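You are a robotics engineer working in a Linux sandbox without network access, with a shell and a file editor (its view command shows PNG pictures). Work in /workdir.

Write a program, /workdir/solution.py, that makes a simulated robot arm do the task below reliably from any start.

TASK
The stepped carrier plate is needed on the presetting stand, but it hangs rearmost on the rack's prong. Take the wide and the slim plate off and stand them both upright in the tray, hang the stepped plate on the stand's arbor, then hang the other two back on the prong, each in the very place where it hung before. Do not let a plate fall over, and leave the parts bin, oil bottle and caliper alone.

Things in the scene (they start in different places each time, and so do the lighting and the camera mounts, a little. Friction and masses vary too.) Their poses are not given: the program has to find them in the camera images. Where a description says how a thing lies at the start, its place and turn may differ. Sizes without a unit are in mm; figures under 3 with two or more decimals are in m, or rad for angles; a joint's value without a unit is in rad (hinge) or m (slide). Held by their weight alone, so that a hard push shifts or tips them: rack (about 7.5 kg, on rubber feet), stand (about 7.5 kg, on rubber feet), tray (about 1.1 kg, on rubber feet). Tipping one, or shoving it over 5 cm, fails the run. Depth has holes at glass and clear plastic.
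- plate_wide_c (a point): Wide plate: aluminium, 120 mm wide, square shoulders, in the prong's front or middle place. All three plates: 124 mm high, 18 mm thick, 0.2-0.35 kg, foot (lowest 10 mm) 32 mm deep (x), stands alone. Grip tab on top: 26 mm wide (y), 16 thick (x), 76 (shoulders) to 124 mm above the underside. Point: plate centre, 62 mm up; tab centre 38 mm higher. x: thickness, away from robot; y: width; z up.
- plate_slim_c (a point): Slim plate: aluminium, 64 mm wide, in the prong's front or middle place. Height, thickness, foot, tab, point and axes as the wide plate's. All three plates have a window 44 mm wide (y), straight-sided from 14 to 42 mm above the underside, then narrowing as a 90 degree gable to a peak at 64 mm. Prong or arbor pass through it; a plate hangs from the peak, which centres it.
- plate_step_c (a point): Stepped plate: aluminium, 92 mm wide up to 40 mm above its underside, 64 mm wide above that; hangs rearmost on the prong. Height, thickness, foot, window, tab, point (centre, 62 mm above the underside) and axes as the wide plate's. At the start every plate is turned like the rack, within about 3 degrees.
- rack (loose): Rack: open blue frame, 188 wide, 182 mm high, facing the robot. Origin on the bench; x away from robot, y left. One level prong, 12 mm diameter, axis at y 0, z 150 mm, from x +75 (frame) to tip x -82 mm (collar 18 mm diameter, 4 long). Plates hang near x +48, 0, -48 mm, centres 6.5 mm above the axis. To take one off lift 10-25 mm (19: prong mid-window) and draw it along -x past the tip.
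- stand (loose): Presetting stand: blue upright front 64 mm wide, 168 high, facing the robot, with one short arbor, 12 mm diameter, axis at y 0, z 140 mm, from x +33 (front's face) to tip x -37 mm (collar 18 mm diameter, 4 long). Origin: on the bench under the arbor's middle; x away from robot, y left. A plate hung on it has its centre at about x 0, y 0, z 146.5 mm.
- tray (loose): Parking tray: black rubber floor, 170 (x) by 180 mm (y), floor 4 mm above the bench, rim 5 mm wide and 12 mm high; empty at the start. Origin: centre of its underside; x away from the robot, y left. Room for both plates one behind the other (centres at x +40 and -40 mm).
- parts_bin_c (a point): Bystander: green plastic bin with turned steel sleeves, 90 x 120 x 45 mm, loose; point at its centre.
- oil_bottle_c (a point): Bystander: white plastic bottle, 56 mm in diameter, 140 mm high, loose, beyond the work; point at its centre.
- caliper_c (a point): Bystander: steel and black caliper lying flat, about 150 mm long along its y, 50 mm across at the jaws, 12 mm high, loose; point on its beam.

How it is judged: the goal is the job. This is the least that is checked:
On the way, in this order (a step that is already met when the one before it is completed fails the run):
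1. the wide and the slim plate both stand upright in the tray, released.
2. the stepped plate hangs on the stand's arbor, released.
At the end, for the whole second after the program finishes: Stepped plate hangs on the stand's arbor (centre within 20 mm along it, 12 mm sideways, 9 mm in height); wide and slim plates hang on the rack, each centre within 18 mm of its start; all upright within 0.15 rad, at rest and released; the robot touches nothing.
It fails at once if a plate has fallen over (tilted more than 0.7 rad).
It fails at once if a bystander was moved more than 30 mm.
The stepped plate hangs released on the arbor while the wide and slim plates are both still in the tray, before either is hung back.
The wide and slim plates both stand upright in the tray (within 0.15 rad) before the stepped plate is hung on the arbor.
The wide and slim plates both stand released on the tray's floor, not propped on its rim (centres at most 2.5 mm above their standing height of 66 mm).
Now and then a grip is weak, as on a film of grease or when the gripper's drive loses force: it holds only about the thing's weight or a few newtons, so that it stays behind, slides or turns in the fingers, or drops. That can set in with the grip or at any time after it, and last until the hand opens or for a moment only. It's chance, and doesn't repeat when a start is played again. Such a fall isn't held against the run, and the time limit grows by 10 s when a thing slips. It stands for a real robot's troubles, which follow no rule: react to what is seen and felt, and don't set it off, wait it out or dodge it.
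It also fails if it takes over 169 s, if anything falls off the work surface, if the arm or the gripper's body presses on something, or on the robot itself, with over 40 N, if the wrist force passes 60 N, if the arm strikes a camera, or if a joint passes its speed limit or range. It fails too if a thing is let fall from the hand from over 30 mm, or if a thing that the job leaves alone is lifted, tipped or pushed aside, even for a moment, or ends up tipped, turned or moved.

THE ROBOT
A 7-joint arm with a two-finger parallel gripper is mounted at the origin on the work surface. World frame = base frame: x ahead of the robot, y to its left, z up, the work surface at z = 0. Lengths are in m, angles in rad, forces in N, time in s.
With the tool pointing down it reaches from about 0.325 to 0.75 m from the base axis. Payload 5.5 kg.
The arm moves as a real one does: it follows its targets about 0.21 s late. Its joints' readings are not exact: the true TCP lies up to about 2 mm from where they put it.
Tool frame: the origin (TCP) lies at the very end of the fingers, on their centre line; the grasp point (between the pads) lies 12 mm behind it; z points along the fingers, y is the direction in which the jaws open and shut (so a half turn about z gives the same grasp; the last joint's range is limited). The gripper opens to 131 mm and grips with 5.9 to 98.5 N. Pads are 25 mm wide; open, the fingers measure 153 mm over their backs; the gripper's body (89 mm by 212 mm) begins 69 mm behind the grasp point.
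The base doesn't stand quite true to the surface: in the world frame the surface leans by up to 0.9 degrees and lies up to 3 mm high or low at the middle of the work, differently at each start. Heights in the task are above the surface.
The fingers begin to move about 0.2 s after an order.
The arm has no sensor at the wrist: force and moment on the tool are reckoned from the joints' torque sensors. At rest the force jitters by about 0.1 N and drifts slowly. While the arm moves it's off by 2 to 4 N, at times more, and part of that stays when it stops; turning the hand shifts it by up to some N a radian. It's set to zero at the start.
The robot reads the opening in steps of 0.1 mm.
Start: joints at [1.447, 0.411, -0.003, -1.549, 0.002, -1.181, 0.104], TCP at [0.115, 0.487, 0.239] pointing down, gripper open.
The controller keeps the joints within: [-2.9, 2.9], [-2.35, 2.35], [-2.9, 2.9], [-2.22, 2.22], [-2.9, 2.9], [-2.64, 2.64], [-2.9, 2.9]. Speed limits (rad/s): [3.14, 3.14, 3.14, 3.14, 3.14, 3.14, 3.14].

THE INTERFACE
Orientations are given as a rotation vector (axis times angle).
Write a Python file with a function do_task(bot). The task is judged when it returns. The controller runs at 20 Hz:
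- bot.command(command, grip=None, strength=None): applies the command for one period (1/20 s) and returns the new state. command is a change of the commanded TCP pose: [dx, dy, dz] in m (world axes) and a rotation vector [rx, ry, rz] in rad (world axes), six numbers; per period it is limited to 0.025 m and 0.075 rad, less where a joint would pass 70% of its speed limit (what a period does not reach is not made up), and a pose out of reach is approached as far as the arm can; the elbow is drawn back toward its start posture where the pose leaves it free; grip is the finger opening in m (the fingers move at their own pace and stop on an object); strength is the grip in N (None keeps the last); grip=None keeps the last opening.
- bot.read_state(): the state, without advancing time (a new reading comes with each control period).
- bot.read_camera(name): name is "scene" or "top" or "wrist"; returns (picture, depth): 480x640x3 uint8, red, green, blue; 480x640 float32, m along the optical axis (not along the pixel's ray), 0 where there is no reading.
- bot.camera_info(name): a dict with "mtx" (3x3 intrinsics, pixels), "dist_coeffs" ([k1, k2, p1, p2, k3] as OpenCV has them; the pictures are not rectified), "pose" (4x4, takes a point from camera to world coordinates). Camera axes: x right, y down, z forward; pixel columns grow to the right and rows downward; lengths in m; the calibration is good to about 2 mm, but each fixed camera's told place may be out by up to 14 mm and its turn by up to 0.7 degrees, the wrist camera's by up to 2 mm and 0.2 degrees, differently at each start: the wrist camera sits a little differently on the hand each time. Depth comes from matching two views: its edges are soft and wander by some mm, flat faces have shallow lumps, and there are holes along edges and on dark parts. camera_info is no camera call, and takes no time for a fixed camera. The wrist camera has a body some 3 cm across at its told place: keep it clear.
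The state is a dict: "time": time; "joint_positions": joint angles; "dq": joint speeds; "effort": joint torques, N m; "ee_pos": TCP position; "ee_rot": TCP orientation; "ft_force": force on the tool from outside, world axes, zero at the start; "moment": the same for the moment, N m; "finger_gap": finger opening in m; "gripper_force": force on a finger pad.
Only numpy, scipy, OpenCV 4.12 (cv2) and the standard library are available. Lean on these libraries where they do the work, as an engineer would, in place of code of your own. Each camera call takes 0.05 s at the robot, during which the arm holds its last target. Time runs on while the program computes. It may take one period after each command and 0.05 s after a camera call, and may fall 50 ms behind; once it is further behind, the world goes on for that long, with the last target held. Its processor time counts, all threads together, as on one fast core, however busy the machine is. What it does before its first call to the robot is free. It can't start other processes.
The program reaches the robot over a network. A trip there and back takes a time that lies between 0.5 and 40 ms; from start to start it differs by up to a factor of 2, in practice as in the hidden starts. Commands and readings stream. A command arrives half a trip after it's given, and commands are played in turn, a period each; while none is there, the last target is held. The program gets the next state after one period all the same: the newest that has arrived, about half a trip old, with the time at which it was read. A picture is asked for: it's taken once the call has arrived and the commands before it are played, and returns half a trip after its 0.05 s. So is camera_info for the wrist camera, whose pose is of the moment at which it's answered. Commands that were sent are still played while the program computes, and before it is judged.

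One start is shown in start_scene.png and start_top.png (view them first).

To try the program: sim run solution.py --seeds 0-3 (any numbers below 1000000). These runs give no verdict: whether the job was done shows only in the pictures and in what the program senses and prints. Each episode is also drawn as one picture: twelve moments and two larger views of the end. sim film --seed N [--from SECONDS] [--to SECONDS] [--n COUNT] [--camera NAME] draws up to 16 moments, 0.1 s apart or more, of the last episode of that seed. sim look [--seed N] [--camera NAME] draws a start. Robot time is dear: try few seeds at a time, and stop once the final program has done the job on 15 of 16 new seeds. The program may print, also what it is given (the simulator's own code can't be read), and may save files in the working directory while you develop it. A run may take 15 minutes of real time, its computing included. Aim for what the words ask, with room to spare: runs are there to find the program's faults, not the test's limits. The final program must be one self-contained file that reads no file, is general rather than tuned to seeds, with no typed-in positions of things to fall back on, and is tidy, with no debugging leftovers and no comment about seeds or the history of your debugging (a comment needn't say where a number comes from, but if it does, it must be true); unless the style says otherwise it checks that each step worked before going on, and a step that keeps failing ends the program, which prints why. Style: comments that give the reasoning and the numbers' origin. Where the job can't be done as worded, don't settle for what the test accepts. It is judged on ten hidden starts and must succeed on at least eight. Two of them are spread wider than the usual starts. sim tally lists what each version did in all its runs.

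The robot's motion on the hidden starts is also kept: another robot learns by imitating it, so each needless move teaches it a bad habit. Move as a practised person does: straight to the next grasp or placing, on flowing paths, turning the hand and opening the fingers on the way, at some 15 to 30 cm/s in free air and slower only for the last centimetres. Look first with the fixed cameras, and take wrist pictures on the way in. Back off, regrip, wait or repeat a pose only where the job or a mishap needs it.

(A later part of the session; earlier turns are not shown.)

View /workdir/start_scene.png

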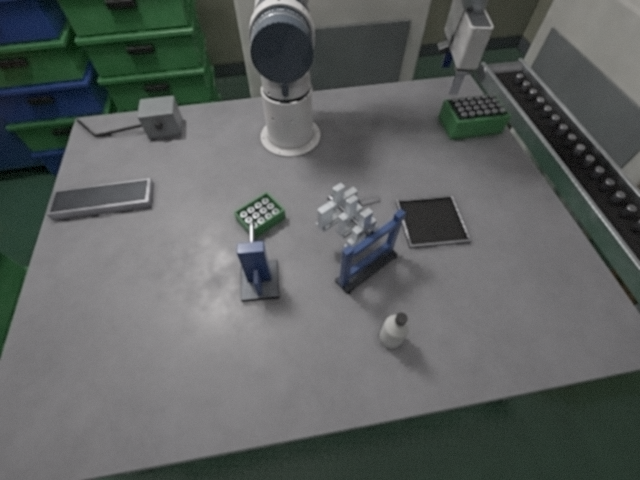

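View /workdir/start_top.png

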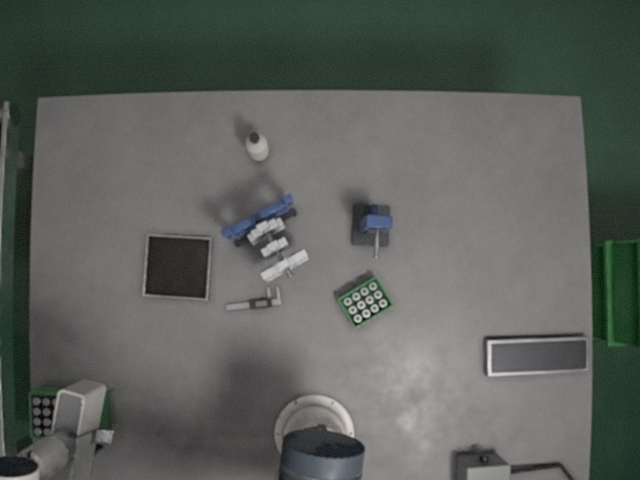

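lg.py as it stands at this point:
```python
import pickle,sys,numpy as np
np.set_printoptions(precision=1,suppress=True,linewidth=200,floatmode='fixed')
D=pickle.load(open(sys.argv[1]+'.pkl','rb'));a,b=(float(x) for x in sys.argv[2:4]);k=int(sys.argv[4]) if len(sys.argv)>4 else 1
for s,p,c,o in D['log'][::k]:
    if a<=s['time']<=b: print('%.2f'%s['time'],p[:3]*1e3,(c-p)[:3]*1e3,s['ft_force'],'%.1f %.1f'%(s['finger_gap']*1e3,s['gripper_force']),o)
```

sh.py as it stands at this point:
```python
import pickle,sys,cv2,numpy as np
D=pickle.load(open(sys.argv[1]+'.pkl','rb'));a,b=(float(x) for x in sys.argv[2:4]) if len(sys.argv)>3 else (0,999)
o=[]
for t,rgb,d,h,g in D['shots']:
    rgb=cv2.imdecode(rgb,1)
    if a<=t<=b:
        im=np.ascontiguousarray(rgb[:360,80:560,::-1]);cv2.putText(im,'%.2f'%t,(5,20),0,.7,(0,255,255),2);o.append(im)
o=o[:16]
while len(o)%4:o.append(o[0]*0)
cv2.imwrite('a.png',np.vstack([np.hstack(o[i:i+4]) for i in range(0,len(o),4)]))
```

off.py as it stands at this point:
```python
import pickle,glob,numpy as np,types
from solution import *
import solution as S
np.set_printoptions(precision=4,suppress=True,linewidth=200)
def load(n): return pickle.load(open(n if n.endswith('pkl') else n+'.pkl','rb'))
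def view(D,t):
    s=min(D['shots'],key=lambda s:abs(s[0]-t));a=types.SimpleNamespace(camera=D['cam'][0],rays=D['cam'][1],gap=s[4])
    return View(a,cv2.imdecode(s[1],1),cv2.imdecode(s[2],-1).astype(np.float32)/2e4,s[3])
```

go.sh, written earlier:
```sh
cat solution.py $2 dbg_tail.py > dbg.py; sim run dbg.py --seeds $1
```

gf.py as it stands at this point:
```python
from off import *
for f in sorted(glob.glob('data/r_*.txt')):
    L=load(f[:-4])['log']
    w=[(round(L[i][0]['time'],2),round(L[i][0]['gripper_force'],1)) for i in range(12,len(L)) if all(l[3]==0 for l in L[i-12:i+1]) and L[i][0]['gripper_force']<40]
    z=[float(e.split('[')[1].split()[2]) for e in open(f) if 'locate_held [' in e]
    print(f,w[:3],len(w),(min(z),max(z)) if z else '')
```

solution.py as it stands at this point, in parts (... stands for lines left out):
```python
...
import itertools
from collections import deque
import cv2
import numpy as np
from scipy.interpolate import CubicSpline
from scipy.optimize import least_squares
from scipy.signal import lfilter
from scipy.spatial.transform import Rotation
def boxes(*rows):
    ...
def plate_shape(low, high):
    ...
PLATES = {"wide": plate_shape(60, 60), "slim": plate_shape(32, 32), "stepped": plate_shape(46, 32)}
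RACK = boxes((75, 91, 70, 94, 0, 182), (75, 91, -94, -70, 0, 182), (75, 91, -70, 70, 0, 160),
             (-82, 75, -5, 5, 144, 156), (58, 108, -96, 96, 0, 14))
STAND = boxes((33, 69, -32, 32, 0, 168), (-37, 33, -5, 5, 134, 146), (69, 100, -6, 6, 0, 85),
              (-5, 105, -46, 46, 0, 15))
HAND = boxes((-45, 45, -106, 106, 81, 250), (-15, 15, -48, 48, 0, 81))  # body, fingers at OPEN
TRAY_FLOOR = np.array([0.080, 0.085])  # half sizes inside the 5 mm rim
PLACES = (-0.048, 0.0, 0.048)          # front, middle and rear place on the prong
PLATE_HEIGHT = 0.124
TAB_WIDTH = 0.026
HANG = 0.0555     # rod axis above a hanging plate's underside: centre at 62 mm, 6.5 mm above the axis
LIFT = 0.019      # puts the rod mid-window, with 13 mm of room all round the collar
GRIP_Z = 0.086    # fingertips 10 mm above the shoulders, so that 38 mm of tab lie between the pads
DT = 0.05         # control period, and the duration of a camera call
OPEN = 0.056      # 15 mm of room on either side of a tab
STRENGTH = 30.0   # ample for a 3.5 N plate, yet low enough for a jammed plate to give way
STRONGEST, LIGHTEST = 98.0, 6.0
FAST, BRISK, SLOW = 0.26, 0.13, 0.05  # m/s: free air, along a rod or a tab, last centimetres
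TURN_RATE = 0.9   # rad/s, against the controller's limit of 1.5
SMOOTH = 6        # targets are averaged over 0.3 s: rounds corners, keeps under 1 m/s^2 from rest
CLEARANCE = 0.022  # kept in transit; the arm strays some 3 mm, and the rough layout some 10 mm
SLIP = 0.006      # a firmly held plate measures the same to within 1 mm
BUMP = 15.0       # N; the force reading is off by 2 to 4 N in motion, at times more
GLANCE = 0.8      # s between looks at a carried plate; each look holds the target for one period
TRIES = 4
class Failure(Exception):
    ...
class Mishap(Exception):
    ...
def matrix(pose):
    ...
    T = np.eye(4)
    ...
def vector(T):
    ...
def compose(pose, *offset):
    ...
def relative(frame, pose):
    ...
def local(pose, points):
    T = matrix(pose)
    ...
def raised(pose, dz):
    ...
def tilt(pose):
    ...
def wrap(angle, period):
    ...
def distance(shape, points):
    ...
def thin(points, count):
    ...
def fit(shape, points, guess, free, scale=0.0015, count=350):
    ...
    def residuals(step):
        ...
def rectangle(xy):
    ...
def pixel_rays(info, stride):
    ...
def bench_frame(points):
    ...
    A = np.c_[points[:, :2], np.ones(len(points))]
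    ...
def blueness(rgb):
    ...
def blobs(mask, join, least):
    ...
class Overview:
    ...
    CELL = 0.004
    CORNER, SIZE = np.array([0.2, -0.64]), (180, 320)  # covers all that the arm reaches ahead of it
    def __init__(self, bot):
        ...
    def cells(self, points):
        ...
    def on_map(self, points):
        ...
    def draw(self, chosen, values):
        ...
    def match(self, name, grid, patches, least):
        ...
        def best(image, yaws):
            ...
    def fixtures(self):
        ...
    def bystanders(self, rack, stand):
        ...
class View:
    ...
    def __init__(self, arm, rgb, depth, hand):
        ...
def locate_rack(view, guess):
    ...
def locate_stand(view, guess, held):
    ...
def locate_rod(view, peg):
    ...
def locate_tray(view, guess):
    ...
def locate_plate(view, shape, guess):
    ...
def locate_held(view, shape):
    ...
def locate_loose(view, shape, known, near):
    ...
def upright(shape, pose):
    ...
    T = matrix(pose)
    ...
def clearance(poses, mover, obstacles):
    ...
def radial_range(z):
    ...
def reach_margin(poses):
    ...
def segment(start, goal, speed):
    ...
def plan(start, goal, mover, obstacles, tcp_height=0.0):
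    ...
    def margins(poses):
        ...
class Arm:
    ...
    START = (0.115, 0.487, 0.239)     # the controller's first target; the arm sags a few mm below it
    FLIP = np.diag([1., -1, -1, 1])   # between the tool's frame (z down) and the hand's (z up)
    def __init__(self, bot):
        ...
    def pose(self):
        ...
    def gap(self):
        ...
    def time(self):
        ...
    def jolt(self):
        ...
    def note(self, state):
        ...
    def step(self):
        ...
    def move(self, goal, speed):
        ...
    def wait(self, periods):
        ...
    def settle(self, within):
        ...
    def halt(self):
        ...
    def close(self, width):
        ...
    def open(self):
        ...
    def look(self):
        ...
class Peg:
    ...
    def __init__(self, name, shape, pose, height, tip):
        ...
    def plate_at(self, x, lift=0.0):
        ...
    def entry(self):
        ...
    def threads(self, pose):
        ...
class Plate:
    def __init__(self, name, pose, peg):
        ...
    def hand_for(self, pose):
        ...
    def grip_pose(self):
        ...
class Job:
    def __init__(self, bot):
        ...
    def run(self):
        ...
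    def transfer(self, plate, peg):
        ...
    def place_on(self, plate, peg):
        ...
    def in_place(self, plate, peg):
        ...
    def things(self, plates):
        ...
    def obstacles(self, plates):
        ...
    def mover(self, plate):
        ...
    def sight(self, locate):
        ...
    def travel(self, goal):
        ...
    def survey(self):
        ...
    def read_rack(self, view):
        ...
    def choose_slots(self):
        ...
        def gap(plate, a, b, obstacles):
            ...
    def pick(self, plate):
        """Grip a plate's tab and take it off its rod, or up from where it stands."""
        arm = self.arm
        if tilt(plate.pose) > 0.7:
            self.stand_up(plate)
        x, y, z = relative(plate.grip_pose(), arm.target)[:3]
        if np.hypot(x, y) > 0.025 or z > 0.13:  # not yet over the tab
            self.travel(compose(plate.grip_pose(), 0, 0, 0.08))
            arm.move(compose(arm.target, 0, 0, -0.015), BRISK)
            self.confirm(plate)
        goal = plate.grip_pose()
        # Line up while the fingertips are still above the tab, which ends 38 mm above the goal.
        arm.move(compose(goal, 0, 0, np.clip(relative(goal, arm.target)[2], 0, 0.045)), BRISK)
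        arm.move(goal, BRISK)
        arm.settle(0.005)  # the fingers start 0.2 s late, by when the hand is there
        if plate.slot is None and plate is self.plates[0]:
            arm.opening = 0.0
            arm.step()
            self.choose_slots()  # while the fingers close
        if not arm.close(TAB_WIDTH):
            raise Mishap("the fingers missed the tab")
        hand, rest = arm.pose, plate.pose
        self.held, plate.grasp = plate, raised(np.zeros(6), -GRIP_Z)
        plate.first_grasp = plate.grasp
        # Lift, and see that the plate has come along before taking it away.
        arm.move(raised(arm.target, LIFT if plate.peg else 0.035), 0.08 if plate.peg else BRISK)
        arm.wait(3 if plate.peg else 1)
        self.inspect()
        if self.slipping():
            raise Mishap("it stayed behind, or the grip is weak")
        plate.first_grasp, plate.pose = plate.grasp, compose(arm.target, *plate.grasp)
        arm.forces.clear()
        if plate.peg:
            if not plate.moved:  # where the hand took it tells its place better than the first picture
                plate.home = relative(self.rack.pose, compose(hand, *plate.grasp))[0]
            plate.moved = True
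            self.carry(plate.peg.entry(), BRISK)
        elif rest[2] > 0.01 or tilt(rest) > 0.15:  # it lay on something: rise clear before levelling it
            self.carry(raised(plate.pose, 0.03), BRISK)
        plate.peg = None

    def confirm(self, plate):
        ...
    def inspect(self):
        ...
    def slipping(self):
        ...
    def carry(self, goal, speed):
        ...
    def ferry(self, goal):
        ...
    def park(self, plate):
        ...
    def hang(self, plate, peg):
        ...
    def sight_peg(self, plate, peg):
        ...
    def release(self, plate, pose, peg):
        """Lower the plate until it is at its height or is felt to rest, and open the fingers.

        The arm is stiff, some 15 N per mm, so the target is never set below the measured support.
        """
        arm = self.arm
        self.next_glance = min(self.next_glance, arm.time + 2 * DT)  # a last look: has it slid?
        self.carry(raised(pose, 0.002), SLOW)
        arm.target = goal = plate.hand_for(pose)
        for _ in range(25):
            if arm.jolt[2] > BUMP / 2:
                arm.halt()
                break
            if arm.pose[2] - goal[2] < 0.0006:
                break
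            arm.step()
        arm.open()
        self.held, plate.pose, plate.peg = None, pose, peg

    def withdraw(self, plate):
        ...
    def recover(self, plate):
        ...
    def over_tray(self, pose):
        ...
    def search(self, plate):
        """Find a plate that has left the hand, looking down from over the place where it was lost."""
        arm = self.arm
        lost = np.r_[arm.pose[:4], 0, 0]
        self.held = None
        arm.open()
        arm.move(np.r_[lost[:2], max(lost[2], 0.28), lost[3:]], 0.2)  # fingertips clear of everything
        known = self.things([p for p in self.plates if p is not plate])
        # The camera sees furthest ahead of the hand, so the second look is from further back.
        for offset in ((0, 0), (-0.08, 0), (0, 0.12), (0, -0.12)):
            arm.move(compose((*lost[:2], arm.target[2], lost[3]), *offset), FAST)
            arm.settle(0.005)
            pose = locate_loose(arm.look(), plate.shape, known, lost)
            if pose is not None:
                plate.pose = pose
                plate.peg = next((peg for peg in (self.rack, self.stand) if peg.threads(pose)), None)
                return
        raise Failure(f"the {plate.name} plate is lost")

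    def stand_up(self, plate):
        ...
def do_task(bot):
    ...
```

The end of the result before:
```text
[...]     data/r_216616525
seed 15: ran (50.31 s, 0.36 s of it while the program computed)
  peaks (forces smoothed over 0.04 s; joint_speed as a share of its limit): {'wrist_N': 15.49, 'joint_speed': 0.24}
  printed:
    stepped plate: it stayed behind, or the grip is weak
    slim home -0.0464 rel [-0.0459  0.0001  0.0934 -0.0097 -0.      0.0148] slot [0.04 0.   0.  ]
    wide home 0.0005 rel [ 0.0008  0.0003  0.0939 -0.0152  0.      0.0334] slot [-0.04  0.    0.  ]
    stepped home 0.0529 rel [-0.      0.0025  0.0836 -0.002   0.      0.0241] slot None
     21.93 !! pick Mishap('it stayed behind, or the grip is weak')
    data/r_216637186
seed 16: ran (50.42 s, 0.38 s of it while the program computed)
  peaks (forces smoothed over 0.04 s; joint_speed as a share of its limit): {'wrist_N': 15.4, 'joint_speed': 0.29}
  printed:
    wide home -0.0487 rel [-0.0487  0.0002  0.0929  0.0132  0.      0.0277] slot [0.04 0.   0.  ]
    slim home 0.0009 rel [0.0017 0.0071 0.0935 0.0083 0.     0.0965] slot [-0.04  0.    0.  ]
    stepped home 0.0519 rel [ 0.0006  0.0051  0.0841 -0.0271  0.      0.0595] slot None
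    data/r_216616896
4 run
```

```bash
cd /workdir; awk '$1>19.5 && $1<27' data/r_216637186.txt; python3 lg.py data/r_216637186 20.9 25.5 2; python3 sh.py data/r_216637186 20 28; head -12 data/r_216616896.txt; grep -A12 "hang slim" data/r_216616896.txt
```

View /workdir/a.png

```text
 19.88 confirm stepped
 20.02     locate_plate [ 0.5956 -0.1097  0.091  -0.1151  0.0006  0.0012] 15ms
 21.93     locate_held [ 0.0067  0.     -0.0863  0.     -0.0518  0.    ] 17ms
 21.93 !! pick Mishap('it stayed behind, or the grip is weak')
 21.93 recover stepped
 22.23     locate_held [ 0.0005  0.     -0.0998  0.      0.      0.    ] 15ms
 22.23 release stepped  rack
 22.73 confirm stepped
 22.88     locate_plate [ 0.5958 -0.1073  0.0915 -0.1255  0.      0.0697] 15ms
 22.88 pick stepped
 24.39     locate_held [ 0.0002  0.     -0.0849  0.      0.      0.    ] 21ms
 25.39     locate_held [-0.0001  0.     -0.086   0.      0.      0.    ] 18ms
 25.84 hang stepped stand
 25.84     plan [[0.365, 0.038, 0.109, -0.115], [0.346, 0.219, 0.109, -0.112], [0.382, 0.36, 0.104, -0.11]] 7ms
 26.39     locate_held [-0.0001  0.     -0.0857  0.      0.      0.    ] 14ms
20.93 [ 595.4 -110.7  180.5] [ 0.2  0.9 -3.5] [-1.6 -4.5  2.9] 56.0 0.0 0.0
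21.02 [ 595.7 -110.9  178.6] [-0.0  1.1 -1.6] [-2.2 -4.4  2.0] 56.0 0.0 0.0
21.12 [ 595.8 -110.5  177.8] [-0.1  0.7 -0.7] [-1.7 -4.2  2.0] 56.0 0.0 0.0
21.23 [ 595.7 -110.4  177.3] [-0.1  0.6 -0.2] [-1.2 -4.2  2.0] 41.4 0.0 0.0
21.32 [ 595.7 -110.0  177.1] [-0.1  0.2 -0.0] [-0.7 -4.0  4.1] 25.8 30.0 0.0
21.43 [ 595.7 -110.0  177.0] [-0.0  0.2  0.6] [-1.0 -3.3  5.4] 25.8 30.0 0.0
21.52 [ 595.8 -109.8  176.9] [-0.1  0.0  3.9] [-0.6 -3.0  3.9] 25.9 10.9 0.0
21.62 [ 595.6 -109.8  176.9] [0.0 0.0 9.7] [ 0.5 -3.3  2.7] 25.9 8.7 0.0
21.73 [ 592.5 -109.5  177.2] [ 3.2 -0.3 15.1] [ 0.0 -1.8  0.7] 25.9 8.7 0.0
21.88 [ 593.5 -110.2  185.7] [2.2 0.4 9.7] [-1.5 -0.4 -0.3] 25.9 8.7 0.0
21.98 [ 594.6 -109.7  190.5] [-0.4 -0.3 -2.0] [-0.9 -1.6 -0.3] 25.9 8.7 0.0
22.13 [ 594.7 -109.8  191.2] [-0.4 -0.2 -2.7] [-1.2 -2.2  1.3] 25.9 8.7 0.0
22.23 [ 595.2 -109.9  191.4] [-1.0 -0.1 -2.9] [-1.5 -2.2  1.7] 25.9 8.7 0.0
22.33 [ 595.6 -110.0  191.1] [-1.4 -0.5 -1.7] [-0.7 -1.9  2.4] 25.9 8.7 0.0
22.43 [ 595.0 -110.1  190.3] [-1.0 -1.1 -0.5] [ 0.1 -1.1  2.7] 25.9 8.7 0.056
22.53 [ 594.6 -110.4  189.9] [-0.7 -1.4  0.3] [ 0.2 -0.4  3.6] 26.1 8.7 0.056
22.63 [ 594.2 -111.0  189.5] [-0.3 -1.0  0.4] [0.0 0.4 3.5] 26.3 8.7 0.056
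22.78 [ 593.5 -112.9  189.0] [0.4 0.9 0.9] [-1.2 -2.2  2.4] 50.1 0.0 0.056
22.88 [ 593.5 -112.9  188.8] [0.4 0.9 1.1] [-1.2 -2.0  2.6] 55.3 0.0 0.056
22.98 [ 593.5 -112.9  188.7] [0.8 0.2 0.1] [-0.9 -2.1  2.8] 55.9 0.0 0.056
23.08 [ 593.9 -113.0  188.8] [ 0.7 -0.4 -4.1] [-1.0 -1.8  2.8] 56.0 0.0 0.056
23.18 [ 594.6 -113.6  188.2] [ 0.4 -0.5 -7.8] [-0.9 -2.5  2.9] 56.0 0.0 0.056
23.28 [ 595.6 -113.9  186.7] [-0.6 -0.1 -9.4] [-1.0 -2.6  4.7] 56.0 0.0 0.056
23.38 [ 595.3 -113.8  182.1] [-0.3 -0.3 -4.8] [-1.9 -2.1  1.1] 56.0 0.0 0.0
23.48 [ 594.9 -113.6  178.9] [ 0.0 -0.4 -1.6] [-1.2 -2.9  1.0] 56.0 0.0 0.0
23.58 [ 595.1 -113.6  177.7] [-0.1 -0.5 -0.5] [-0.9 -3.4  1.5] 56.0 0.0 0.0
23.68 [ 595.2 -113.6  177.3] [-0.2 -0.5 -0.0] [-0.8 -3.4  1.3] 41.4 0.0 0.0
23.78 [ 595.6 -112.5  177.3] [-0.6 -1.6 -0.0] [-0.0  0.5  3.2] 26.8 29.3 0.0
23.88 [ 595.5 -112.6  177.2] [-0.5 -1.5  0.8] [0.0 3.2 3.7] 26.8 29.4 0.0
23.98 [ 595.5 -112.5  177.2] [-0.6 -1.6  3.9] [-0.1  2.2  3.4] 26.8 29.4 0.0
24.08 [ 595.5 -112.5  177.2] [-0.6 -1.6  9.6] [0.4 2.0 2.8] 26.8 29.4 0.0
24.18 [ 593.6 -112.8  177.6] [ 1.4 -1.3 14.9] [1.4 2.8 2.8] 26.8 29.3 0.0
24.34 [ 591.2 -115.8  183.2] [ 3.7  1.7 12.5] [-2.5 -1.0 -1.5] 26.1 29.5 0.0
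24.44 [ 592.9 -116.5  189.1] [0.9 2.6 7.1] [-1.8 -2.7 -0.8] 26.1 29.5 0.0
24.54 [ 593.6 -115.4  192.5] [-5.0  2.1  3.7] [-1.3 -2.9 -2.4] 26.1 29.5 0.0
24.64 [ 593.3 -115.9  195.6] [-14.4   3.9   0.4] [ 2.3 -3.4 -2.9] 26.1 29.5 0.0
24.74 [ 587.2 -113.8  195.5] [-21.0   3.5   0.4] [ 1.9 -2.1 -2.1] 26.1 29.5 0.0
24.84 [ 577.0 -112.6  195.4] [-23.5   3.8   0.3] [ 1.4 -2.5 -2.2] 26.1 29.5 0.0
24.94 [ 566.0 -111.5  195.9] [-25.4   4.4  -0.4] [ 2.8 -3.4 -0.2] 26.1 29.5 0.0
25.04 [ 554.2 -109.6  196.1] [-26.3   4.2  -0.8] [ 2.8 -2.0 -0.7] 26.1 29.5 0.0
25.14 [ 541.8 -108.1  196.1] [-26.7   4.3  -1.0] [ 2.4 -2.1 -0.8] 26.1 29.5 0.0
25.29 [ 522.9 -105.6  196.1] [-20.6   3.5  -1.2] [ 1.8 -1.6 -0.6] 26.1 29.5 0.0
25.39 [ 512.0 -104.2  196.4] [-19.3   3.4  -1.6] [ 0.3 -3.6 -1.8] 26.1 29.5 0.0
25.49 [ 503.0 -103.0  196.0] [-18.7   3.2  -0.9] [ 3.0 -3.8  0.1] 26.1 29.5 0.0
  0.23 survey
  0.23     plan [[0.372, 0.416, 0.31, 0.09]] 3ms
  2.03     locate_rack [ 0.4205  0.3914 -0.002   0.0902  0.      0.    ] 19ms
  2.08     locate_plate [0.3713 0.3885 0.0926 0.073  0.     0.0009] 13ms
  2.13     locate_plate [0.4223 0.3931 0.0927 0.1286 0.     0.0144] 14ms
  2.18     locate_plate [ 0.4719  0.3964  0.093   0.0835  0.     -0.0071] 14ms
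  2.18 pick wide
  2.18     plan [[0.371, 0.388, 0.259, 0.09]] 3ms
  2.43 confirm wide
  2.58     locate_plate [ 0.3719  0.3871  0.0926  0.1041 -0.      0.0048] 10ms
  3.53 choose_slots
  4.48     locate_held [ 0.0003  0.     -0.0851  0.      0.      0.    ] 15ms
 33.84 hang slim rack
 33.84     plan [[0.429, 0.12, 0.112, 0.064], [0.258, 0.351, 0.112, 0.09], [0.298, 0.38, 0.112, 0.09]] 11ms
 34.84     locate_held [-0.0002  0.     -0.0848  0.      0.      0.    ] 17ms
 35.84     locate_held [-0.0003  0.     -0.0848  0.      0.      0.    ] 21ms
 36.54     locate_held [-0.0003  0.     -0.0851  0.      0.      0.    ] 13ms
 36.54     locate_rod [ 0.4204  0.3917 -0.0005  0.0902  0.      0.    ] 3ms
 37.50     locate_held [ 0.      0.     -0.0851  0.      0.      0.    ] 9ms
 37.65 release slim  rack
 37.95     locate_held [-0.0001  0.     -0.0852  0.      0.      0.    ] 19ms
 38.95 withdraw slim
 39.30 confirm slim
 39.45     locate_plate [0.4215 0.3989 0.093  0.0985 0.     0.0965] 17ms
 39.45 pick wide
```

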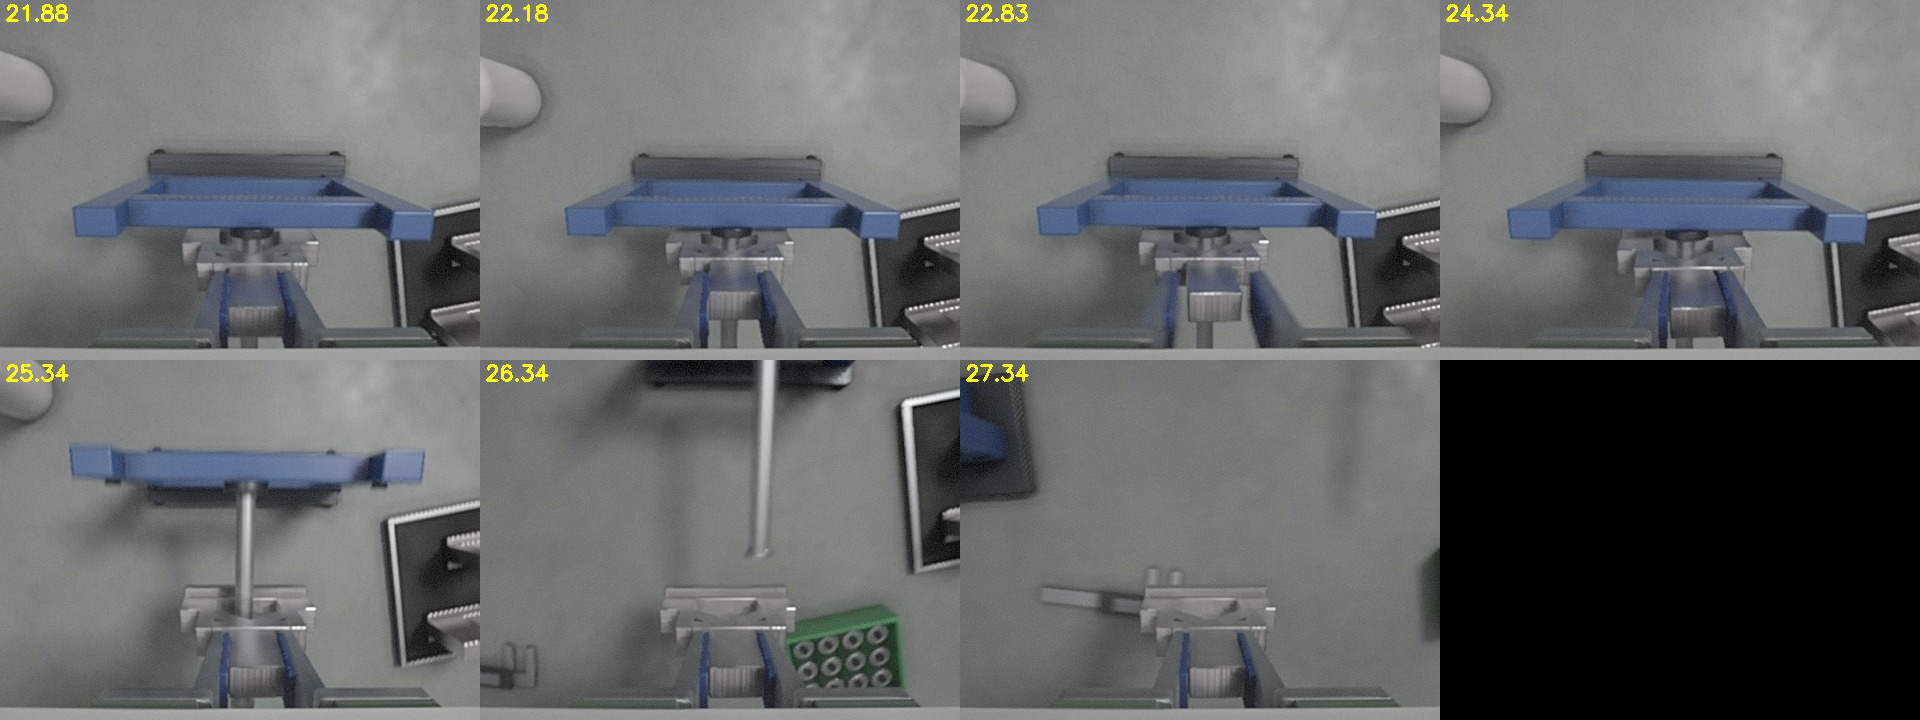

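```bash
cd /workdir; cat > roll.py <<'E'
from off import *
import sys
rows=[]
for f in sorted(sum((glob.glob(a) for a in sys.argv[1:]),[])):
    D=load(f[:-4]);L=D['log'];ev=open(f).read().split('\n')
    for i in range(1,len(L)-9):
        if L[i][3]==OPEN and L[i-1][3]==0 and L[i][1][2]>0.15:
            t=L[i][0]['time'];e=[x for x in ev if 'locate_plate [' in x and float(x.split()[0])>t]
            r=[x for x in ev if 'locate_rod [' in x and t-4<float(x.split()[0])<t]
            if not e or not r: continue
            peg=np.array(r[-1].split('[')[1].split(']')[0].split(),float);hh=0.15 if L[i][1][2]>0.174+peg[2] else 0.14
            pl=np.array(e[0].split('[')[1].split(']')[0].split(),float)
            q=[relative(peg,L[i+k][1]) for k in (-4,0,3,5)];R=matrix(peg)[:3,:3]
            dF=(L[i+3][0]['ft_force']-L[i-6][0]['ft_force'])@R
            rows.append((pl[5],*[x[1]*1e3 for x in q],(q[2][2]-hh+HANG-GRIP_Z)*1e3,q[2][5]*1e3,dF[1],dF[2]))
for r in sorted(rows): print('roll %6.3f  y %5.1f %5.1f %5.1f %5.1f  z %4.1f handroll %4.1f  Fy %4.1f Fz %4.1f'%r)
E
python3 roll.py 'data/r_*.txt' 'old/r_*.txt'
```

```text
roll -0.005  y  -0.7   0.1   0.6   0.4  z  0.4 handroll -0.1  Fy -1.8 Fz -1.2
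roll -0.003  y  -0.4   0.4   0.6   0.1  z -0.1 handroll -0.2  Fy -0.4 Fz  1.0
roll  0.011  y   1.5   1.2   1.2   0.6  z -0.8 handroll  1.6  Fy  0.7 Fz  0.9
roll  0.013  y   0.8   0.3   0.1  -0.0  z  0.2 handroll  0.5  Fy  0.5 Fz -0.1
roll  0.015  y  -0.1  -0.2  -0.4  -0.9  z -0.8 handroll  0.2  Fy -0.7 Fz  1.1
roll  0.016  y   0.7   0.1   0.2  -0.4  z -0.4 handroll  0.6  Fy  2.8 Fz  3.3
roll  0.017  y  -0.4  -0.4   0.3  -0.4  z -1.0 handroll  1.0  Fy  1.9 Fz  5.9
roll  0.017  y   0.4   0.6   0.2   0.1  z -0.6 handroll  0.4  Fy  1.6 Fz  0.4
roll  0.019  y   0.8  -0.9  -0.6  -1.1  z -0.4 handroll -0.2  Fy  0.2 Fz  0.9
roll  0.021  y  -0.6  -0.5  -0.7  -1.1  z  0.1 handroll -0.4  Fy  0.0 Fz -0.6
roll  0.022  y  -0.8  -0.3   0.1   0.2  z -1.2 handroll -0.2  Fy  1.7 Fz -0.4
roll  0.023  y  -1.0  -0.3   0.1   0.1  z  0.2 handroll -0.2  Fy  0.8 Fz -0.6
roll  0.024  y  -0.9  -0.4  -0.4  -0.5  z -0.3 handroll -0.2  Fy  0.6 Fz -1.3
roll  0.026  y   1.1   0.6   0.4   0.2  z -0.4 handroll  0.9  Fy  1.7 Fz  1.7
roll  0.028  y   2.1  -1.1  -0.5  -0.3  z -0.1 handroll -0.1  Fy  0.5 Fz -2.0
roll  0.029  y   0.1  -0.2   0.1  -1.2  z -0.5 handroll  1.5  Fy  3.4 Fz  4.3
roll  0.030  y  -0.7  -0.2  -0.1  -0.4  z  0.6 handroll  0.3  Fy -0.2 Fz  0.1
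roll  0.033  y   2.2   0.9  -0.2  -0.8  z -0.2 handroll  0.8  Fy  1.7 Fz  2.0
roll  0.033  y  -0.4  -0.4  -0.2  -0.4  z -1.1 handroll  0.4  Fy  0.5 Fz  2.0
roll  0.036  y   0.1  -0.7  -0.3  -0.4  z  0.6 handroll -0.1  Fy  1.6 Fz  0.7
roll  0.040  y   0.4  -1.2  -0.8  -0.7  z -0.8 handroll -1.1  Fy -0.8 Fz -0.6
roll  0.041  y   0.0   0.2   0.5  -0.1  z -0.4 handroll  1.2  Fy  2.2 Fz  2.3
roll  0.041  y  -0.6   0.4   0.7  -0.2  z -0.8 handroll  1.7  Fy  6.6 Fz 16.3
roll  0.046  y   0.1   0.5   0.6   0.1  z -0.1 handroll  1.5  Fy  2.4 Fz  4.9
roll  0.052  y   1.9  -0.2  -0.5  -1.4  z  0.0 handroll  0.8  Fy  1.7 Fz  4.0
roll  0.056  y   1.7  -0.7  -0.9  -1.5  z  0.2 handroll -0.3  Fy  3.5 Fz  4.4
roll  0.059  y   0.2  -0.8  -0.6  -1.2  z -0.2 handroll -0.3  Fy  3.7 Fz  3.2
roll  0.059  y  -0.5   0.4   0.6  -0.6  z -0.8 handroll  1.7  Fy  6.2 Fz 15.1
roll  0.060  y   0.6  -1.2  -1.0  -1.6  z  0.1 handroll -1.1  Fy  1.6 Fz  1.8
roll  0.097  y   2.1   1.4   0.2  -0.6  z -0.5 handroll  1.3  Fy  2.8 Fz  0.5
```

```bash
cd /workdir; cat > rollx.py <<'E'

def _run(s):
    s.survey();f,m,r=s.plates;a=s.arm;peg=s.rack;res={};op=Arm.open;mode=['']
    def o(arm):
        if mode[0]=='two':
            arm.opening=0.0275;arm.wait(3)
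        op(arm)
    Arm.open=o
    c=Job.carry
    for k in range(30):
        mode[0]=('base','two','light','y+1.5','high')[k%5]
        Job.carry=lambda *a:None
        s.pick(f);Job.carry=c
        s.carry(peg.plate_at(-0.058,LIFT),SLOW);s.carry(peg.plate_at(-0.04,LIFT),BRISK)
        if mode[0]=='light': a.strength=16
        s.release(f,compose(peg.plate_at(-0.04),0,0.0015*(mode[0]=='y+1.5'),0.001*(mode[0]=='high')),peg);s.withdraw(f)
        res.setdefault(mode[0],[]).append(round(float(f.pose[5]),3))
        if k==0:
            a.settle(0.002);v=a.look();q=local(compose(peg.pose,0,0,.15),v.points);q=q[(abs(q-[-0.02,0,0.005])<(0.008,0.013,0.005)).all(1)];print('rod',q[:,1].mean(),np.percentile(q[:,2],75)-.0052)
            peg.pose=compose(peg.pose,0,q[:,1].mean(),np.percentile(q[:,2],75)-.0052)
        if a.time>150:break
    print(f.name,*res.items(),sep='\n')
Job.run=_run
E
mv data/r_* old/; bash go.sh 9-9 rollx.py | grep -v drawn
```

```text
seed 9: ran (134.07 s, 0.62 s of it while the program computed)
  peaks (forces smoothed over 0.04 s; joint_speed as a share of its limit): {'wrist_N': 10.57, 'joint_speed': 0.17}
  printed:
    rod 1.3043157025202906e-05 0.001228436484436944
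    slim
    ('base', [0.011, -0.032, -0.021, 0.006, 0.007, -0.026])
    ('two', [-0.013, 0.013, 0.003, 0.01, 0.007, 0.006])
    ('light', [0.02, 0.002, -0.006, 0.009, 0.009, 0.008])
    ('y+1.5', [-0.049, -0.02, -0.016, -0.011, -0.094, -0.035])
    ('high', [0.05, 0.064, 0.007, -0.008, 0.046, 0.024])
    slim home -0.0473 rel [-0.04   -0.0005  0.0933  0.015   0.      0.0241] slot [0.04 0.   0.  ]
    wide home -0.0025 rel [-0.0025  0.0016  0.0936  0.0215  0.     -0.0059] slot [-0.04  0.    0.  ]
    stepped home 0.0488 rel [ 0.0488  0.0002  0.0939 -0.034   0.     -0.0048] slot None
    data/r_216928436
1 run
```

```bash
cd /workdir; python3 - <<'E'
s=open('solution.py').read()
s=s.replace('''        arm.open()
        self.held, plate.pose, plate.peg = None, pose, peg
''','''        if peg:  # friction keeps a hung plate at any roll, so the pads guide it as it settles
            arm.opening = TAB_WIDTH + 0.0015
            arm.wait(3)
        arm.open()
        self.held, plate.pose, plate.peg = None, pose, peg
''')
s=s.replace('''        # Lift, and see that the plate has come along before taking it away.
        arm.move(raised(arm.target, LIFT if plate.peg else 0.035), 0.08 if plate.peg else BRISK)
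        arm.wait(3 if plate.peg else 1)
''','''        # Lift, and see that the plate has come along before taking it away.
        if plate.peg:  # the first 10 mm of the draw leave even the front plate short of the collar
            arm.move(raised(arm.target, LIFT), 0.08)
            arm.move(compose(arm.target, -0.01), 0.035)
        else:
            arm.move(raised(arm.target, 0.055), BRISK)
''')
s=s.replace('''        elif rest[2] > 0.01 or tilt(rest) > 0.15:  # it lay on something: rise clear before levelling it
            self.carry(raised(plate.pose, 0.03), BRISK)
''','').replace("hand, rest = arm.pose, plate.pose","hand = arm.pose")
open('solution.py','w').write(s)
E
cat > inj.py <<'E'

def _inject(job,plan_):
    bot=job.arm.bot;cmd=bot.command;st={'n':0,'t0':None,'left':0,'g':0,'was':False}
    class B:
        def __getattr__(s,n): return getattr(bot,n)
        def command(s,c,grip=None,strength=None):
            h=job.held is not None
            if h and not st['was']: st['n']+=1;st['t0']=job.arm.time
            st['was']=h
            if h and st['n'] in plan_ and job.arm.time>st['t0']+plan_[st['n']][0]:
                _,st['g'],st['left']=plan_.pop(st['n']);_P('!! inject',st['g'],st['left'],job.arm.pose)
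            if st['left']>0: st['left']-=1;grip=st['g']
            return cmd(c,grip,strength)
    job.arm.bot=B()
_r=Job.run
def _run(s): _inject(s,dict(PLAN));_r(s)
Job.run=_run
E
mv data/r_* old/
(cat inj.py; echo "PLAN={1:(2.0,0.04,3),3:(0.9,0.04,3),5:(2.5,0.0262,1),6:(0.7,0.04,3)}") > i1.py; bash go.sh 9-10 i1.py
```

```text
seed 9: ran (9.95 s, 0.28 s of it while the program computed)
  peaks (forces smoothed over 0.04 s; joint_speed as a share of its limit): {'wrist_N': 11.59, 'joint_speed': 0.2}
  printed:
    slim plate: it dropped from the fingers
    Stopped: the slim plate has fallen where the hand cannot stand it up
    slim home -0.0456 rel [-0.0854 -0.1371  0.0323 -0.6564  0.0469 -1.5767] slot [0.04 0.   0.  ]
    wide home -0.0004 rel [-0.0004  0.0021  0.0947  0.0196  0.     -0.0022] slot [-0.04  0.    0.  ]
    stepped home 0.0515 rel [0.0515 0.0024 0.0947 0.0567 0.     0.0071] slot None
      6.31 !! inject 0.04 3 [ 0.3791  0.0836  0.1971  0.0043 -0.0022 -0.0015]
      6.81 !! park Mishap('it dropped from the fingers')
      8.60 !! stand_up Failure('the slim plate has fallen where the hand cannot stand it up')
      8.60 !! pick Failure('the slim plate has fallen where the hand cannot stand it up')
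    data/r_216973588
seed 10: ran (45.2 s, 0.47 s of it while the program computed)
  peaks (forces smoothed over 0.04 s; joint_speed as a share of its limit): {'wrist_N': 11.0, 'joint_speed': 0.24}
  printed:
    wide plate: it dropped from the fingers
    slim plate: it slipped on the rod
    slim plate: it dropped from the fingers
    Stopped: the slim plate has fallen where the hand cannot stand it up
    wide home -0.0468 rel [ 0.0357 -0.2291  0.0049 -0.0098  0.     -0.0001] slot [0.04 0.   0.  ]
    slim home 0.0026 rel [-0.0129 -0.1652  0.0248  1.557  -1.4299  2.7729] slot [-0.04  0.    0.  ]
    stepped home 0.0522 rel [0.0007 0.0012 0.0852 0.0203 0.     0.0316] slot None
      6.27 !! inject 0.04 3 [ 0.4194  0.2149  0.1959 -0.066  -0.0011 -0.0005]
      6.77 !! park Mishap('it dropped from the fingers')
     18.66 !! inject 0.04 3 [ 0.542   0.2818  0.1974 -0.0718  0.0015 -0.0005]
     18.91 !! pick Mishap('it slipped on the rod')
     31.18 !! inject 0.0262 1 [ 0.4287  0.2544  0.1982 -0.0549 -0.0009  0.0009]
     40.50 !! inject 0.04 3 [ 0.4895  0.0533  0.1362 -0.0636  0.0006 -0.0004]
     41.00 !! hang Mishap('it dropped from the fingers')
     42.65     locate_loose None 138ms
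     43.61 !! stand_up Failure('the slim plate has fallen where the hand cannot stand it up')
     43.61 !! pick Failure('the slim plate has fallen where the hand cannot stand it up')
    data/r_217029140
seed 9 drawn, picture: /workdir/pics/film_38_9.png
seed 10 drawn, picture: /workdir/pics/film_38_10.png
2 run
```

View /workdir/pics/film_38_9.png

View /workdir/pics/film_38_10.png

```bash
cd /workdir; awk '$1>6' data/r_216973588.txt;  awk '($1>6&&$1<23)||($1>30.5&&$1<34)||$1>39' data/r_217029140.txt; python3 lg.py data/r_217029140 18.6 20.6
```

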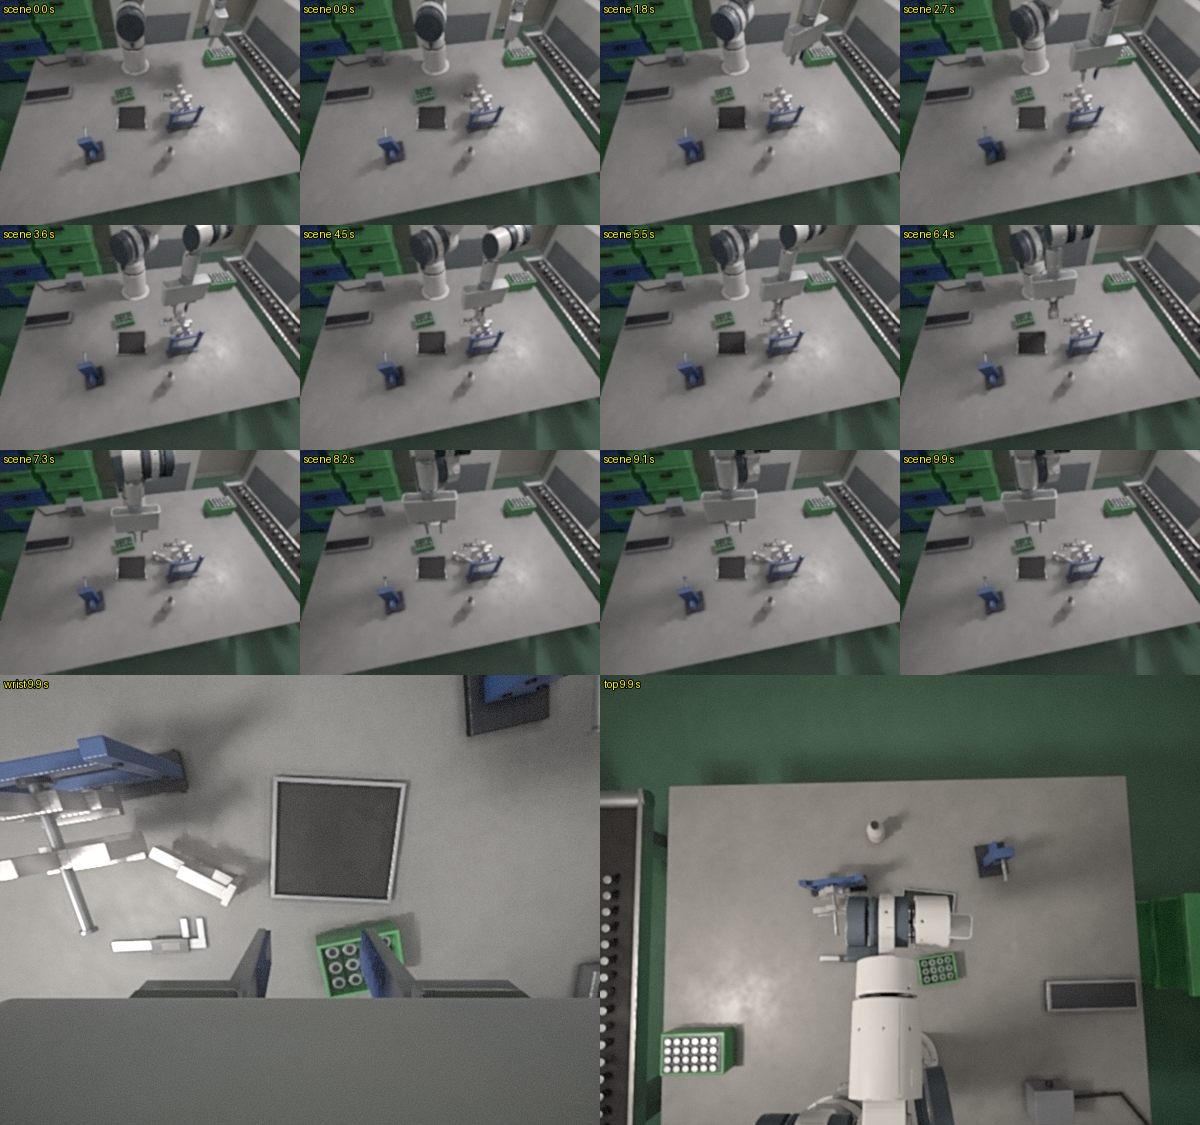

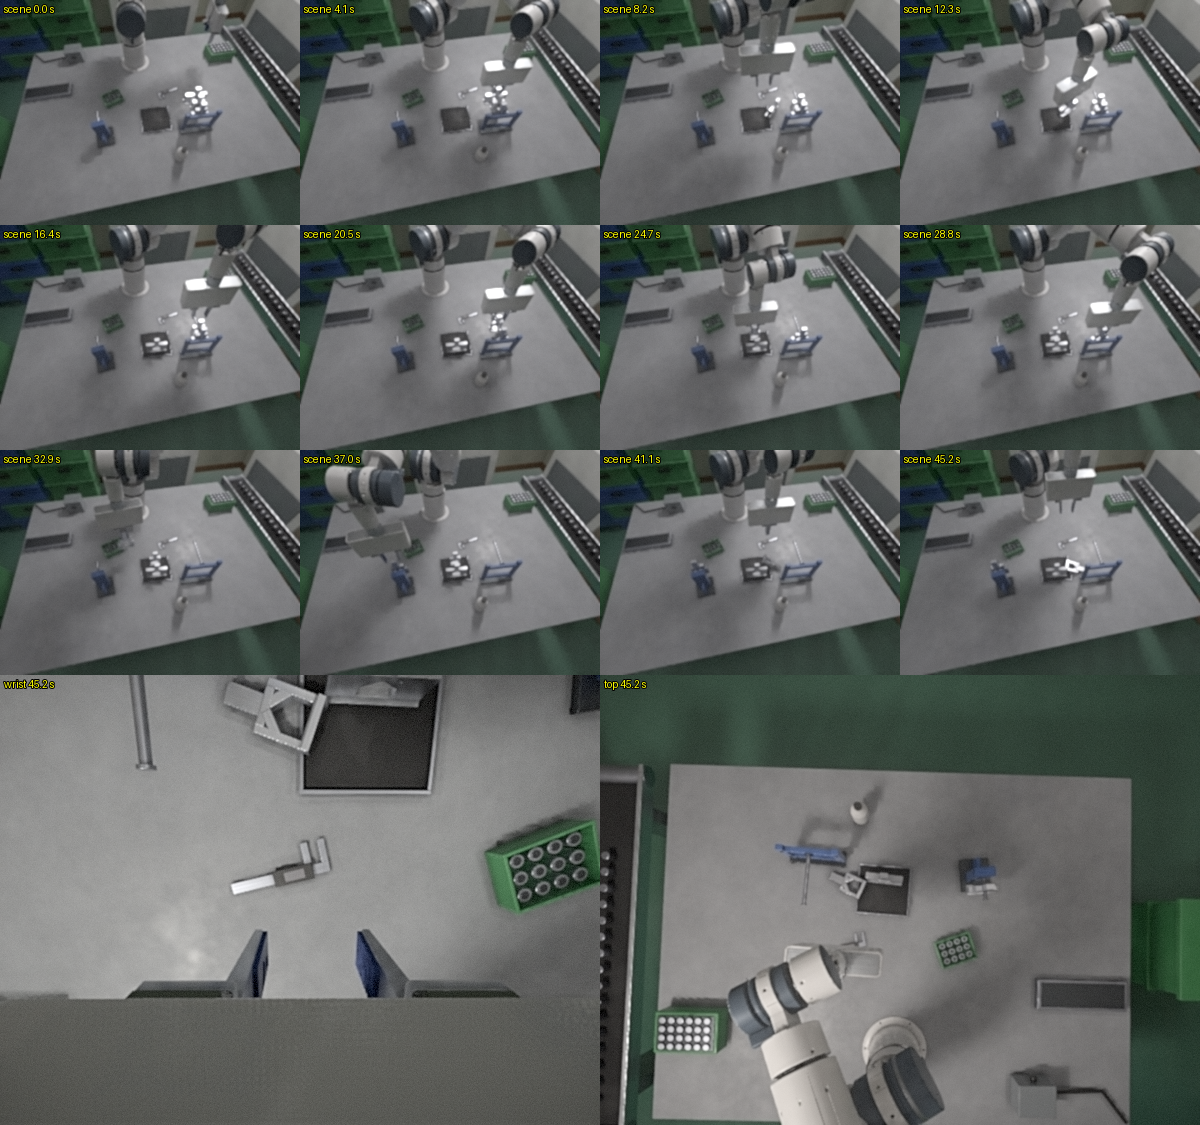

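```text
  6.01     locate_held [-0.0002  0.     -0.0844  0.      0.      0.    ] 18ms
  6.31 !! inject 0.04 3 [ 0.3791  0.0836  0.1971  0.0043 -0.0022 -0.0015]
  6.81 !! park Mishap('it dropped from the fingers')
  6.81 recover slim
  6.96 search slim
  8.60     locate_loose [ 0.4177  0.0574  0.0305 -0.5991  0.0469 -1.5767] 319ms
  8.60 pick slim
  8.60 stand_up slim
  8.60 !! stand_up Failure('the slim plate has fallen where the hand cannot stand it up')
  8.60 !! pick Failure('the slim plate has fallen where the hand cannot stand it up')
  6.27 !! inject 0.04 3 [ 0.4194  0.2149  0.1959 -0.066  -0.0011 -0.0005]
  6.77 !! park Mishap('it dropped from the fingers')
  6.77 recover wide
  6.92 search wide
  8.49     locate_loose [ 0.4962  0.1627  0.0074  0.7587  0.11   -0.1199] 223ms
  8.49 pick wide
  8.49     plan [[0.496, 0.19, 0.171, 0.759]] 1ms
  9.54 confirm wide
  9.69     locate_plate [ 0.499   0.1629  0.008   0.7829  0.1128 -0.112 ] 8ms
 11.59     locate_held [-0.      0.     -0.0849  0.      0.      0.    ] 8ms
 11.59 park wide
 11.59     plan [[0.57, 0.042, 0.074, -0.06]] 2ms
 12.60     locate_held [-0.      0.     -0.0846  0.      0.      0.    ] 14ms
 13.00     locate_held [ 0.0001  0.     -0.0849  0.      0.      0.    ] 17ms
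 13.05     locate_tray [ 0.5296  0.05    0.0035 -0.0568  0.      0.    ] 18ms
 13.35 release wide  
 13.65     locate_held [-0.0001  0.     -0.0848  0.      0.      0.    ] 14ms
 14.50 withdraw wide
 14.85 confirm wide
 15.00     locate_plate [ 0.5691  0.0477  0.0036 -0.0824  0.     -0.0001] 15ms
 15.00 pick slim
 15.00     plan [[0.564, 0.117, 0.259, -0.062], [0.558, 0.209, 0.259, -0.068], [0.552, 0.278, 0.259, -0.073]] 3ms
 16.20 confirm slim
 16.36     locate_plate [ 0.5536  0.2811  0.0934 -0.0678  0.     -0.0021] 13ms
 18.41     locate_held [-0.0006  0.     -0.0852  0.      0.      0.    ] 18ms
 18.66 !! inject 0.04 3 [ 0.542   0.2818  0.1974 -0.0718  0.0015 -0.0005]
 18.91 !! pick Mishap('it slipped on the rod')
 18.91 recover slim
 19.21     locate_held [ 0.0051  0.     -0.1067  0.      0.      0.    ] 12ms
 19.21 release slim  rack
 19.76 confirm slim
 19.91     locate_plate [ 0.5238  0.283   0.0936 -0.07   -0.      0.0325] 14ms
 19.91 pick slim
 21.62     locate_held [ 0.0002  0.     -0.0856  0.      0.      0.    ] 15ms
 22.22 park slim
 22.22     plan [[0.403, 0.205, 0.112, -0.068], [0.425, 0.111, 0.112, -0.062], [0.49, 0.052, 0.073, -0.057]] 4ms
 22.62     locate_held [ 0.      0.     -0.0853  0.      0.      0.    ] 11ms
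 30.73 hang stepped stand
 30.73     plan [[0.392, 0.113, 0.112, -0.009], [0.401, -0.116, 0.112, 0.076], [0.457, -0.287, 0.104, 0.14]] 7ms
 31.18 !! inject 0.0262 1 [ 0.4287  0.2544  0.1982 -0.0549 -0.0009  0.0009]
 31.38     locate_held [-0.0006  0.     -0.0855  0.      0.      0.    ] 9ms
 32.33     locate_held [-0.0004  0.     -0.0856  0.      0.      0.    ] 15ms
 33.34     locate_held [-0.0005  0.     -0.0854  0.      0.      0.    ] 15ms
 33.94     locate_held [-0.0005  0.     -0.0854  0.      0.      0.    ] 14ms
 33.99     locate_stand [ 0.5367 -0.2638 -0.0015  0.0689  0.      0.    ] 14ms
 33.99     locate_rod [ 0.5368 -0.265  -0.0004  0.0689  0.      0.    ] 1ms
 40.30     locate_held [-0.0004  0.     -0.085   0.      0.      0.    ] 18ms
 40.30 hang slim rack
 40.30     plan [[0.424, 0.11, 0.112, -0.067], [0.398, 0.204, 0.112, -0.07], [0.427, 0.288, 0.112, -0.073]] 3ms
 40.50 !! inject 0.04 3 [ 0.4895  0.0533  0.1362 -0.0636  0.0006 -0.0004]
 41.00 !! hang Mishap('it dropped from the fingers')
 41.00 recover slim
 41.15 search slim
 42.65     locate_loose None 138ms
 43.61     locate_loose [ 0.5254  0.1149  0.0235  1.4844 -1.4299  2.7729] 161ms
 43.61 pick slim
 43.61 stand_up slim
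 43.61 !! stand_up Failure('the slim plate has fallen where the hand cannot stand it up')
 43.61 !! pick Failure('the slim plate has fallen where the hand cannot stand it up')
18.61 [545.0 279.8 197.8] [-11.9   2.8   0.5] [ 1.4  0.1 -3.5] 25.8 30.0 0.0
18.66 [542.0 281.8 197.4] [-14.2   0.9   0.8] [ 1.5  1.5 -3.3] 25.8 30.0 0.0
18.71 [538.5 283.4 197.2] [-17.0  -0.3   1.0] [ 1.0  0.4 -3.0] 25.8 30.0 0.0
18.76 [534.7 283.5 197.3] [-19.6  -0.2   0.9] [ 2.0  1.0 -3.8] 25.8 30.0 0.0
18.81 [530.5 283.0 197.5] [-21.7   0.7   0.6] [ 2.2 -0.3 -3.0] 25.8 30.0 0.0
18.86 [525.6 282.8 197.7] [-23.1   1.2   0.3] [ 1.9  1.0 -2.9] 25.8 30.0 0.0
18.91 [520.4 283.2 198.2] [0.0 0.0 0.0] [-0.2  1.7  0.3] 31.0 0.0 0.0
18.96 [514.7 283.8 198.7] [ 5.6 -0.6 -0.4] [ 1.5  0.8 -0.3] 36.8 0.0 0.0
19.01 [510.2 284.8 199.6] [10.2 -1.6 -1.3] [-2.0 -0.0  0.5] 38.9 0.0 0.0
19.11 [512.5 283.9 199.9] [ 7.8 -0.7 -1.6] [-0.8 -0.9 -1.7] 25.8 28.6 0.0
19.16 [515.0 284.0 200.5] [ 5.4 -0.7 -2.2] [ 1.2 -0.1 -1.7] 25.8 29.9 0.0
19.21 [516.6 283.8 200.4] [ 3.8 -0.6 -2.1] [-1.0  1.1 -0.3] 25.8 29.9 0.0
19.26 [517.8 283.2 199.8] [ 2.6 -0.2 -1.2] [-2.9  2.8  5.6] 25.3 97.9 0.0
19.31 [518.7 283.1 199.7] [ 1.6 -0.5 -0.5] [-2.3  3.7  7.1] 25.3 97.9 0.0275
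19.36 [519.3 283.1 199.6] [ 1.0 -0.8 -0.1] [-3.1  4.0  8.9] 25.3 97.9 0.0275
19.41 [519.5 283.1 199.6] [ 0.8 -1.2  0.2] [-3.3  3.5  8.0] 25.3 97.9 0.0275
19.46 [519.6 283.1 199.7] [ 0.7 -1.6  0.3] [-2.9  4.1  6.6] 25.3 97.9 0.056
19.51 [519.8 282.9 199.7] [ 0.4 -1.8  0.6] [-2.1  4.2  5.3] 25.8 29.9 0.056
19.56 [520.0 281.9 199.6] [ 0.2 -1.0  0.7] [-0.4  1.6  1.2] 26.9 0.0 0.056
19.61 [520.1 280.9 199.5] [0.1 0.1 0.5] [0.7 2.2 0.6] 27.3 0.0 0.056
19.66 [520.3 280.4 199.7] [-0.0  0.5  0.3] [0.6 2.0 0.7] 27.5 0.0 0.056
19.71 [520.3 280.5 199.7] [-0.1  0.5  0.3] [0.6 2.2 0.9] 32.6 0.0 0.056
19.81 [520.1 280.7 199.5] [0.1 0.2 0.5] [-0.1  2.1  0.8] 50.8 0.0 0.056
19.86 [520.2 280.7 199.6] [0.1 0.3 0.4] [-0.2  1.9  0.9] 54.2 0.0 0.056
19.91 [520.1 280.6 199.5] [0.1 0.4 0.5] [-0.2  1.9  0.6] 55.4 0.0 0.056
19.96 [520.1 280.6 199.5] [0.7 0.2 0.5] [-0.2  1.9  0.7] 55.8 0.0 0.056
20.01 [520.1 280.6 199.6] [ 1.2  0.0 -0.7] [-0.3  1.8  0.8] 55.9 0.0 0.056
20.06 [520.2 280.5 199.5] [ 1.7 -0.1 -2.9] [-0.2  2.1  0.9] 56.0 0.0 0.056
20.11 [520.3 280.3 199.4] [ 2.1 -0.1 -6.2] [-0.1  2.3  1.1] 56.0 0.0 0.056
20.16 [520.4 279.9 198.7] [ 2.6  0.1 -8.9] [0.5 2.3 1.9] 56.0 0.0 0.056
20.21 [521.0 279.8 197.3] [  2.6  -0.0 -10.9] [0.3 0.5 2.9] 56.0 0.0 0.056
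20.26 [522.6 280.6 195.5] [  1.0  -0.8 -12.5] [0.7 1.4 2.8] 56.0 0.0 0.056
20.31 [524.0 281.4 193.3] [ -0.4  -1.6 -12.5] [0.1 2.4 2.4] 56.0 0.0 0.056
20.36 [524.1 281.4 190.1] [ -0.5  -1.6 -10.5] [0.5 1.6 2.2] 56.0 0.0 0.056
20.41 [523.5 281.3 186.6] [ 0.1 -1.5 -7.0] [0.2 1.7 1.8] 56.0 0.0 0.056
20.46 [523.0 281.2 183.8] [ 0.6 -1.4 -4.2] [0.3 1.8 2.0] 56.0 0.0 0.0
20.51 [522.8 281.2 182.0] [ 0.8 -1.4 -2.4] [1.8 1.9 2.9] 56.0 0.0 0.0
20.56 [522.9 281.2 180.9] [ 0.7 -1.4 -1.3] [1.1 1.8 3.1] 56.0 0.0 0.0
```

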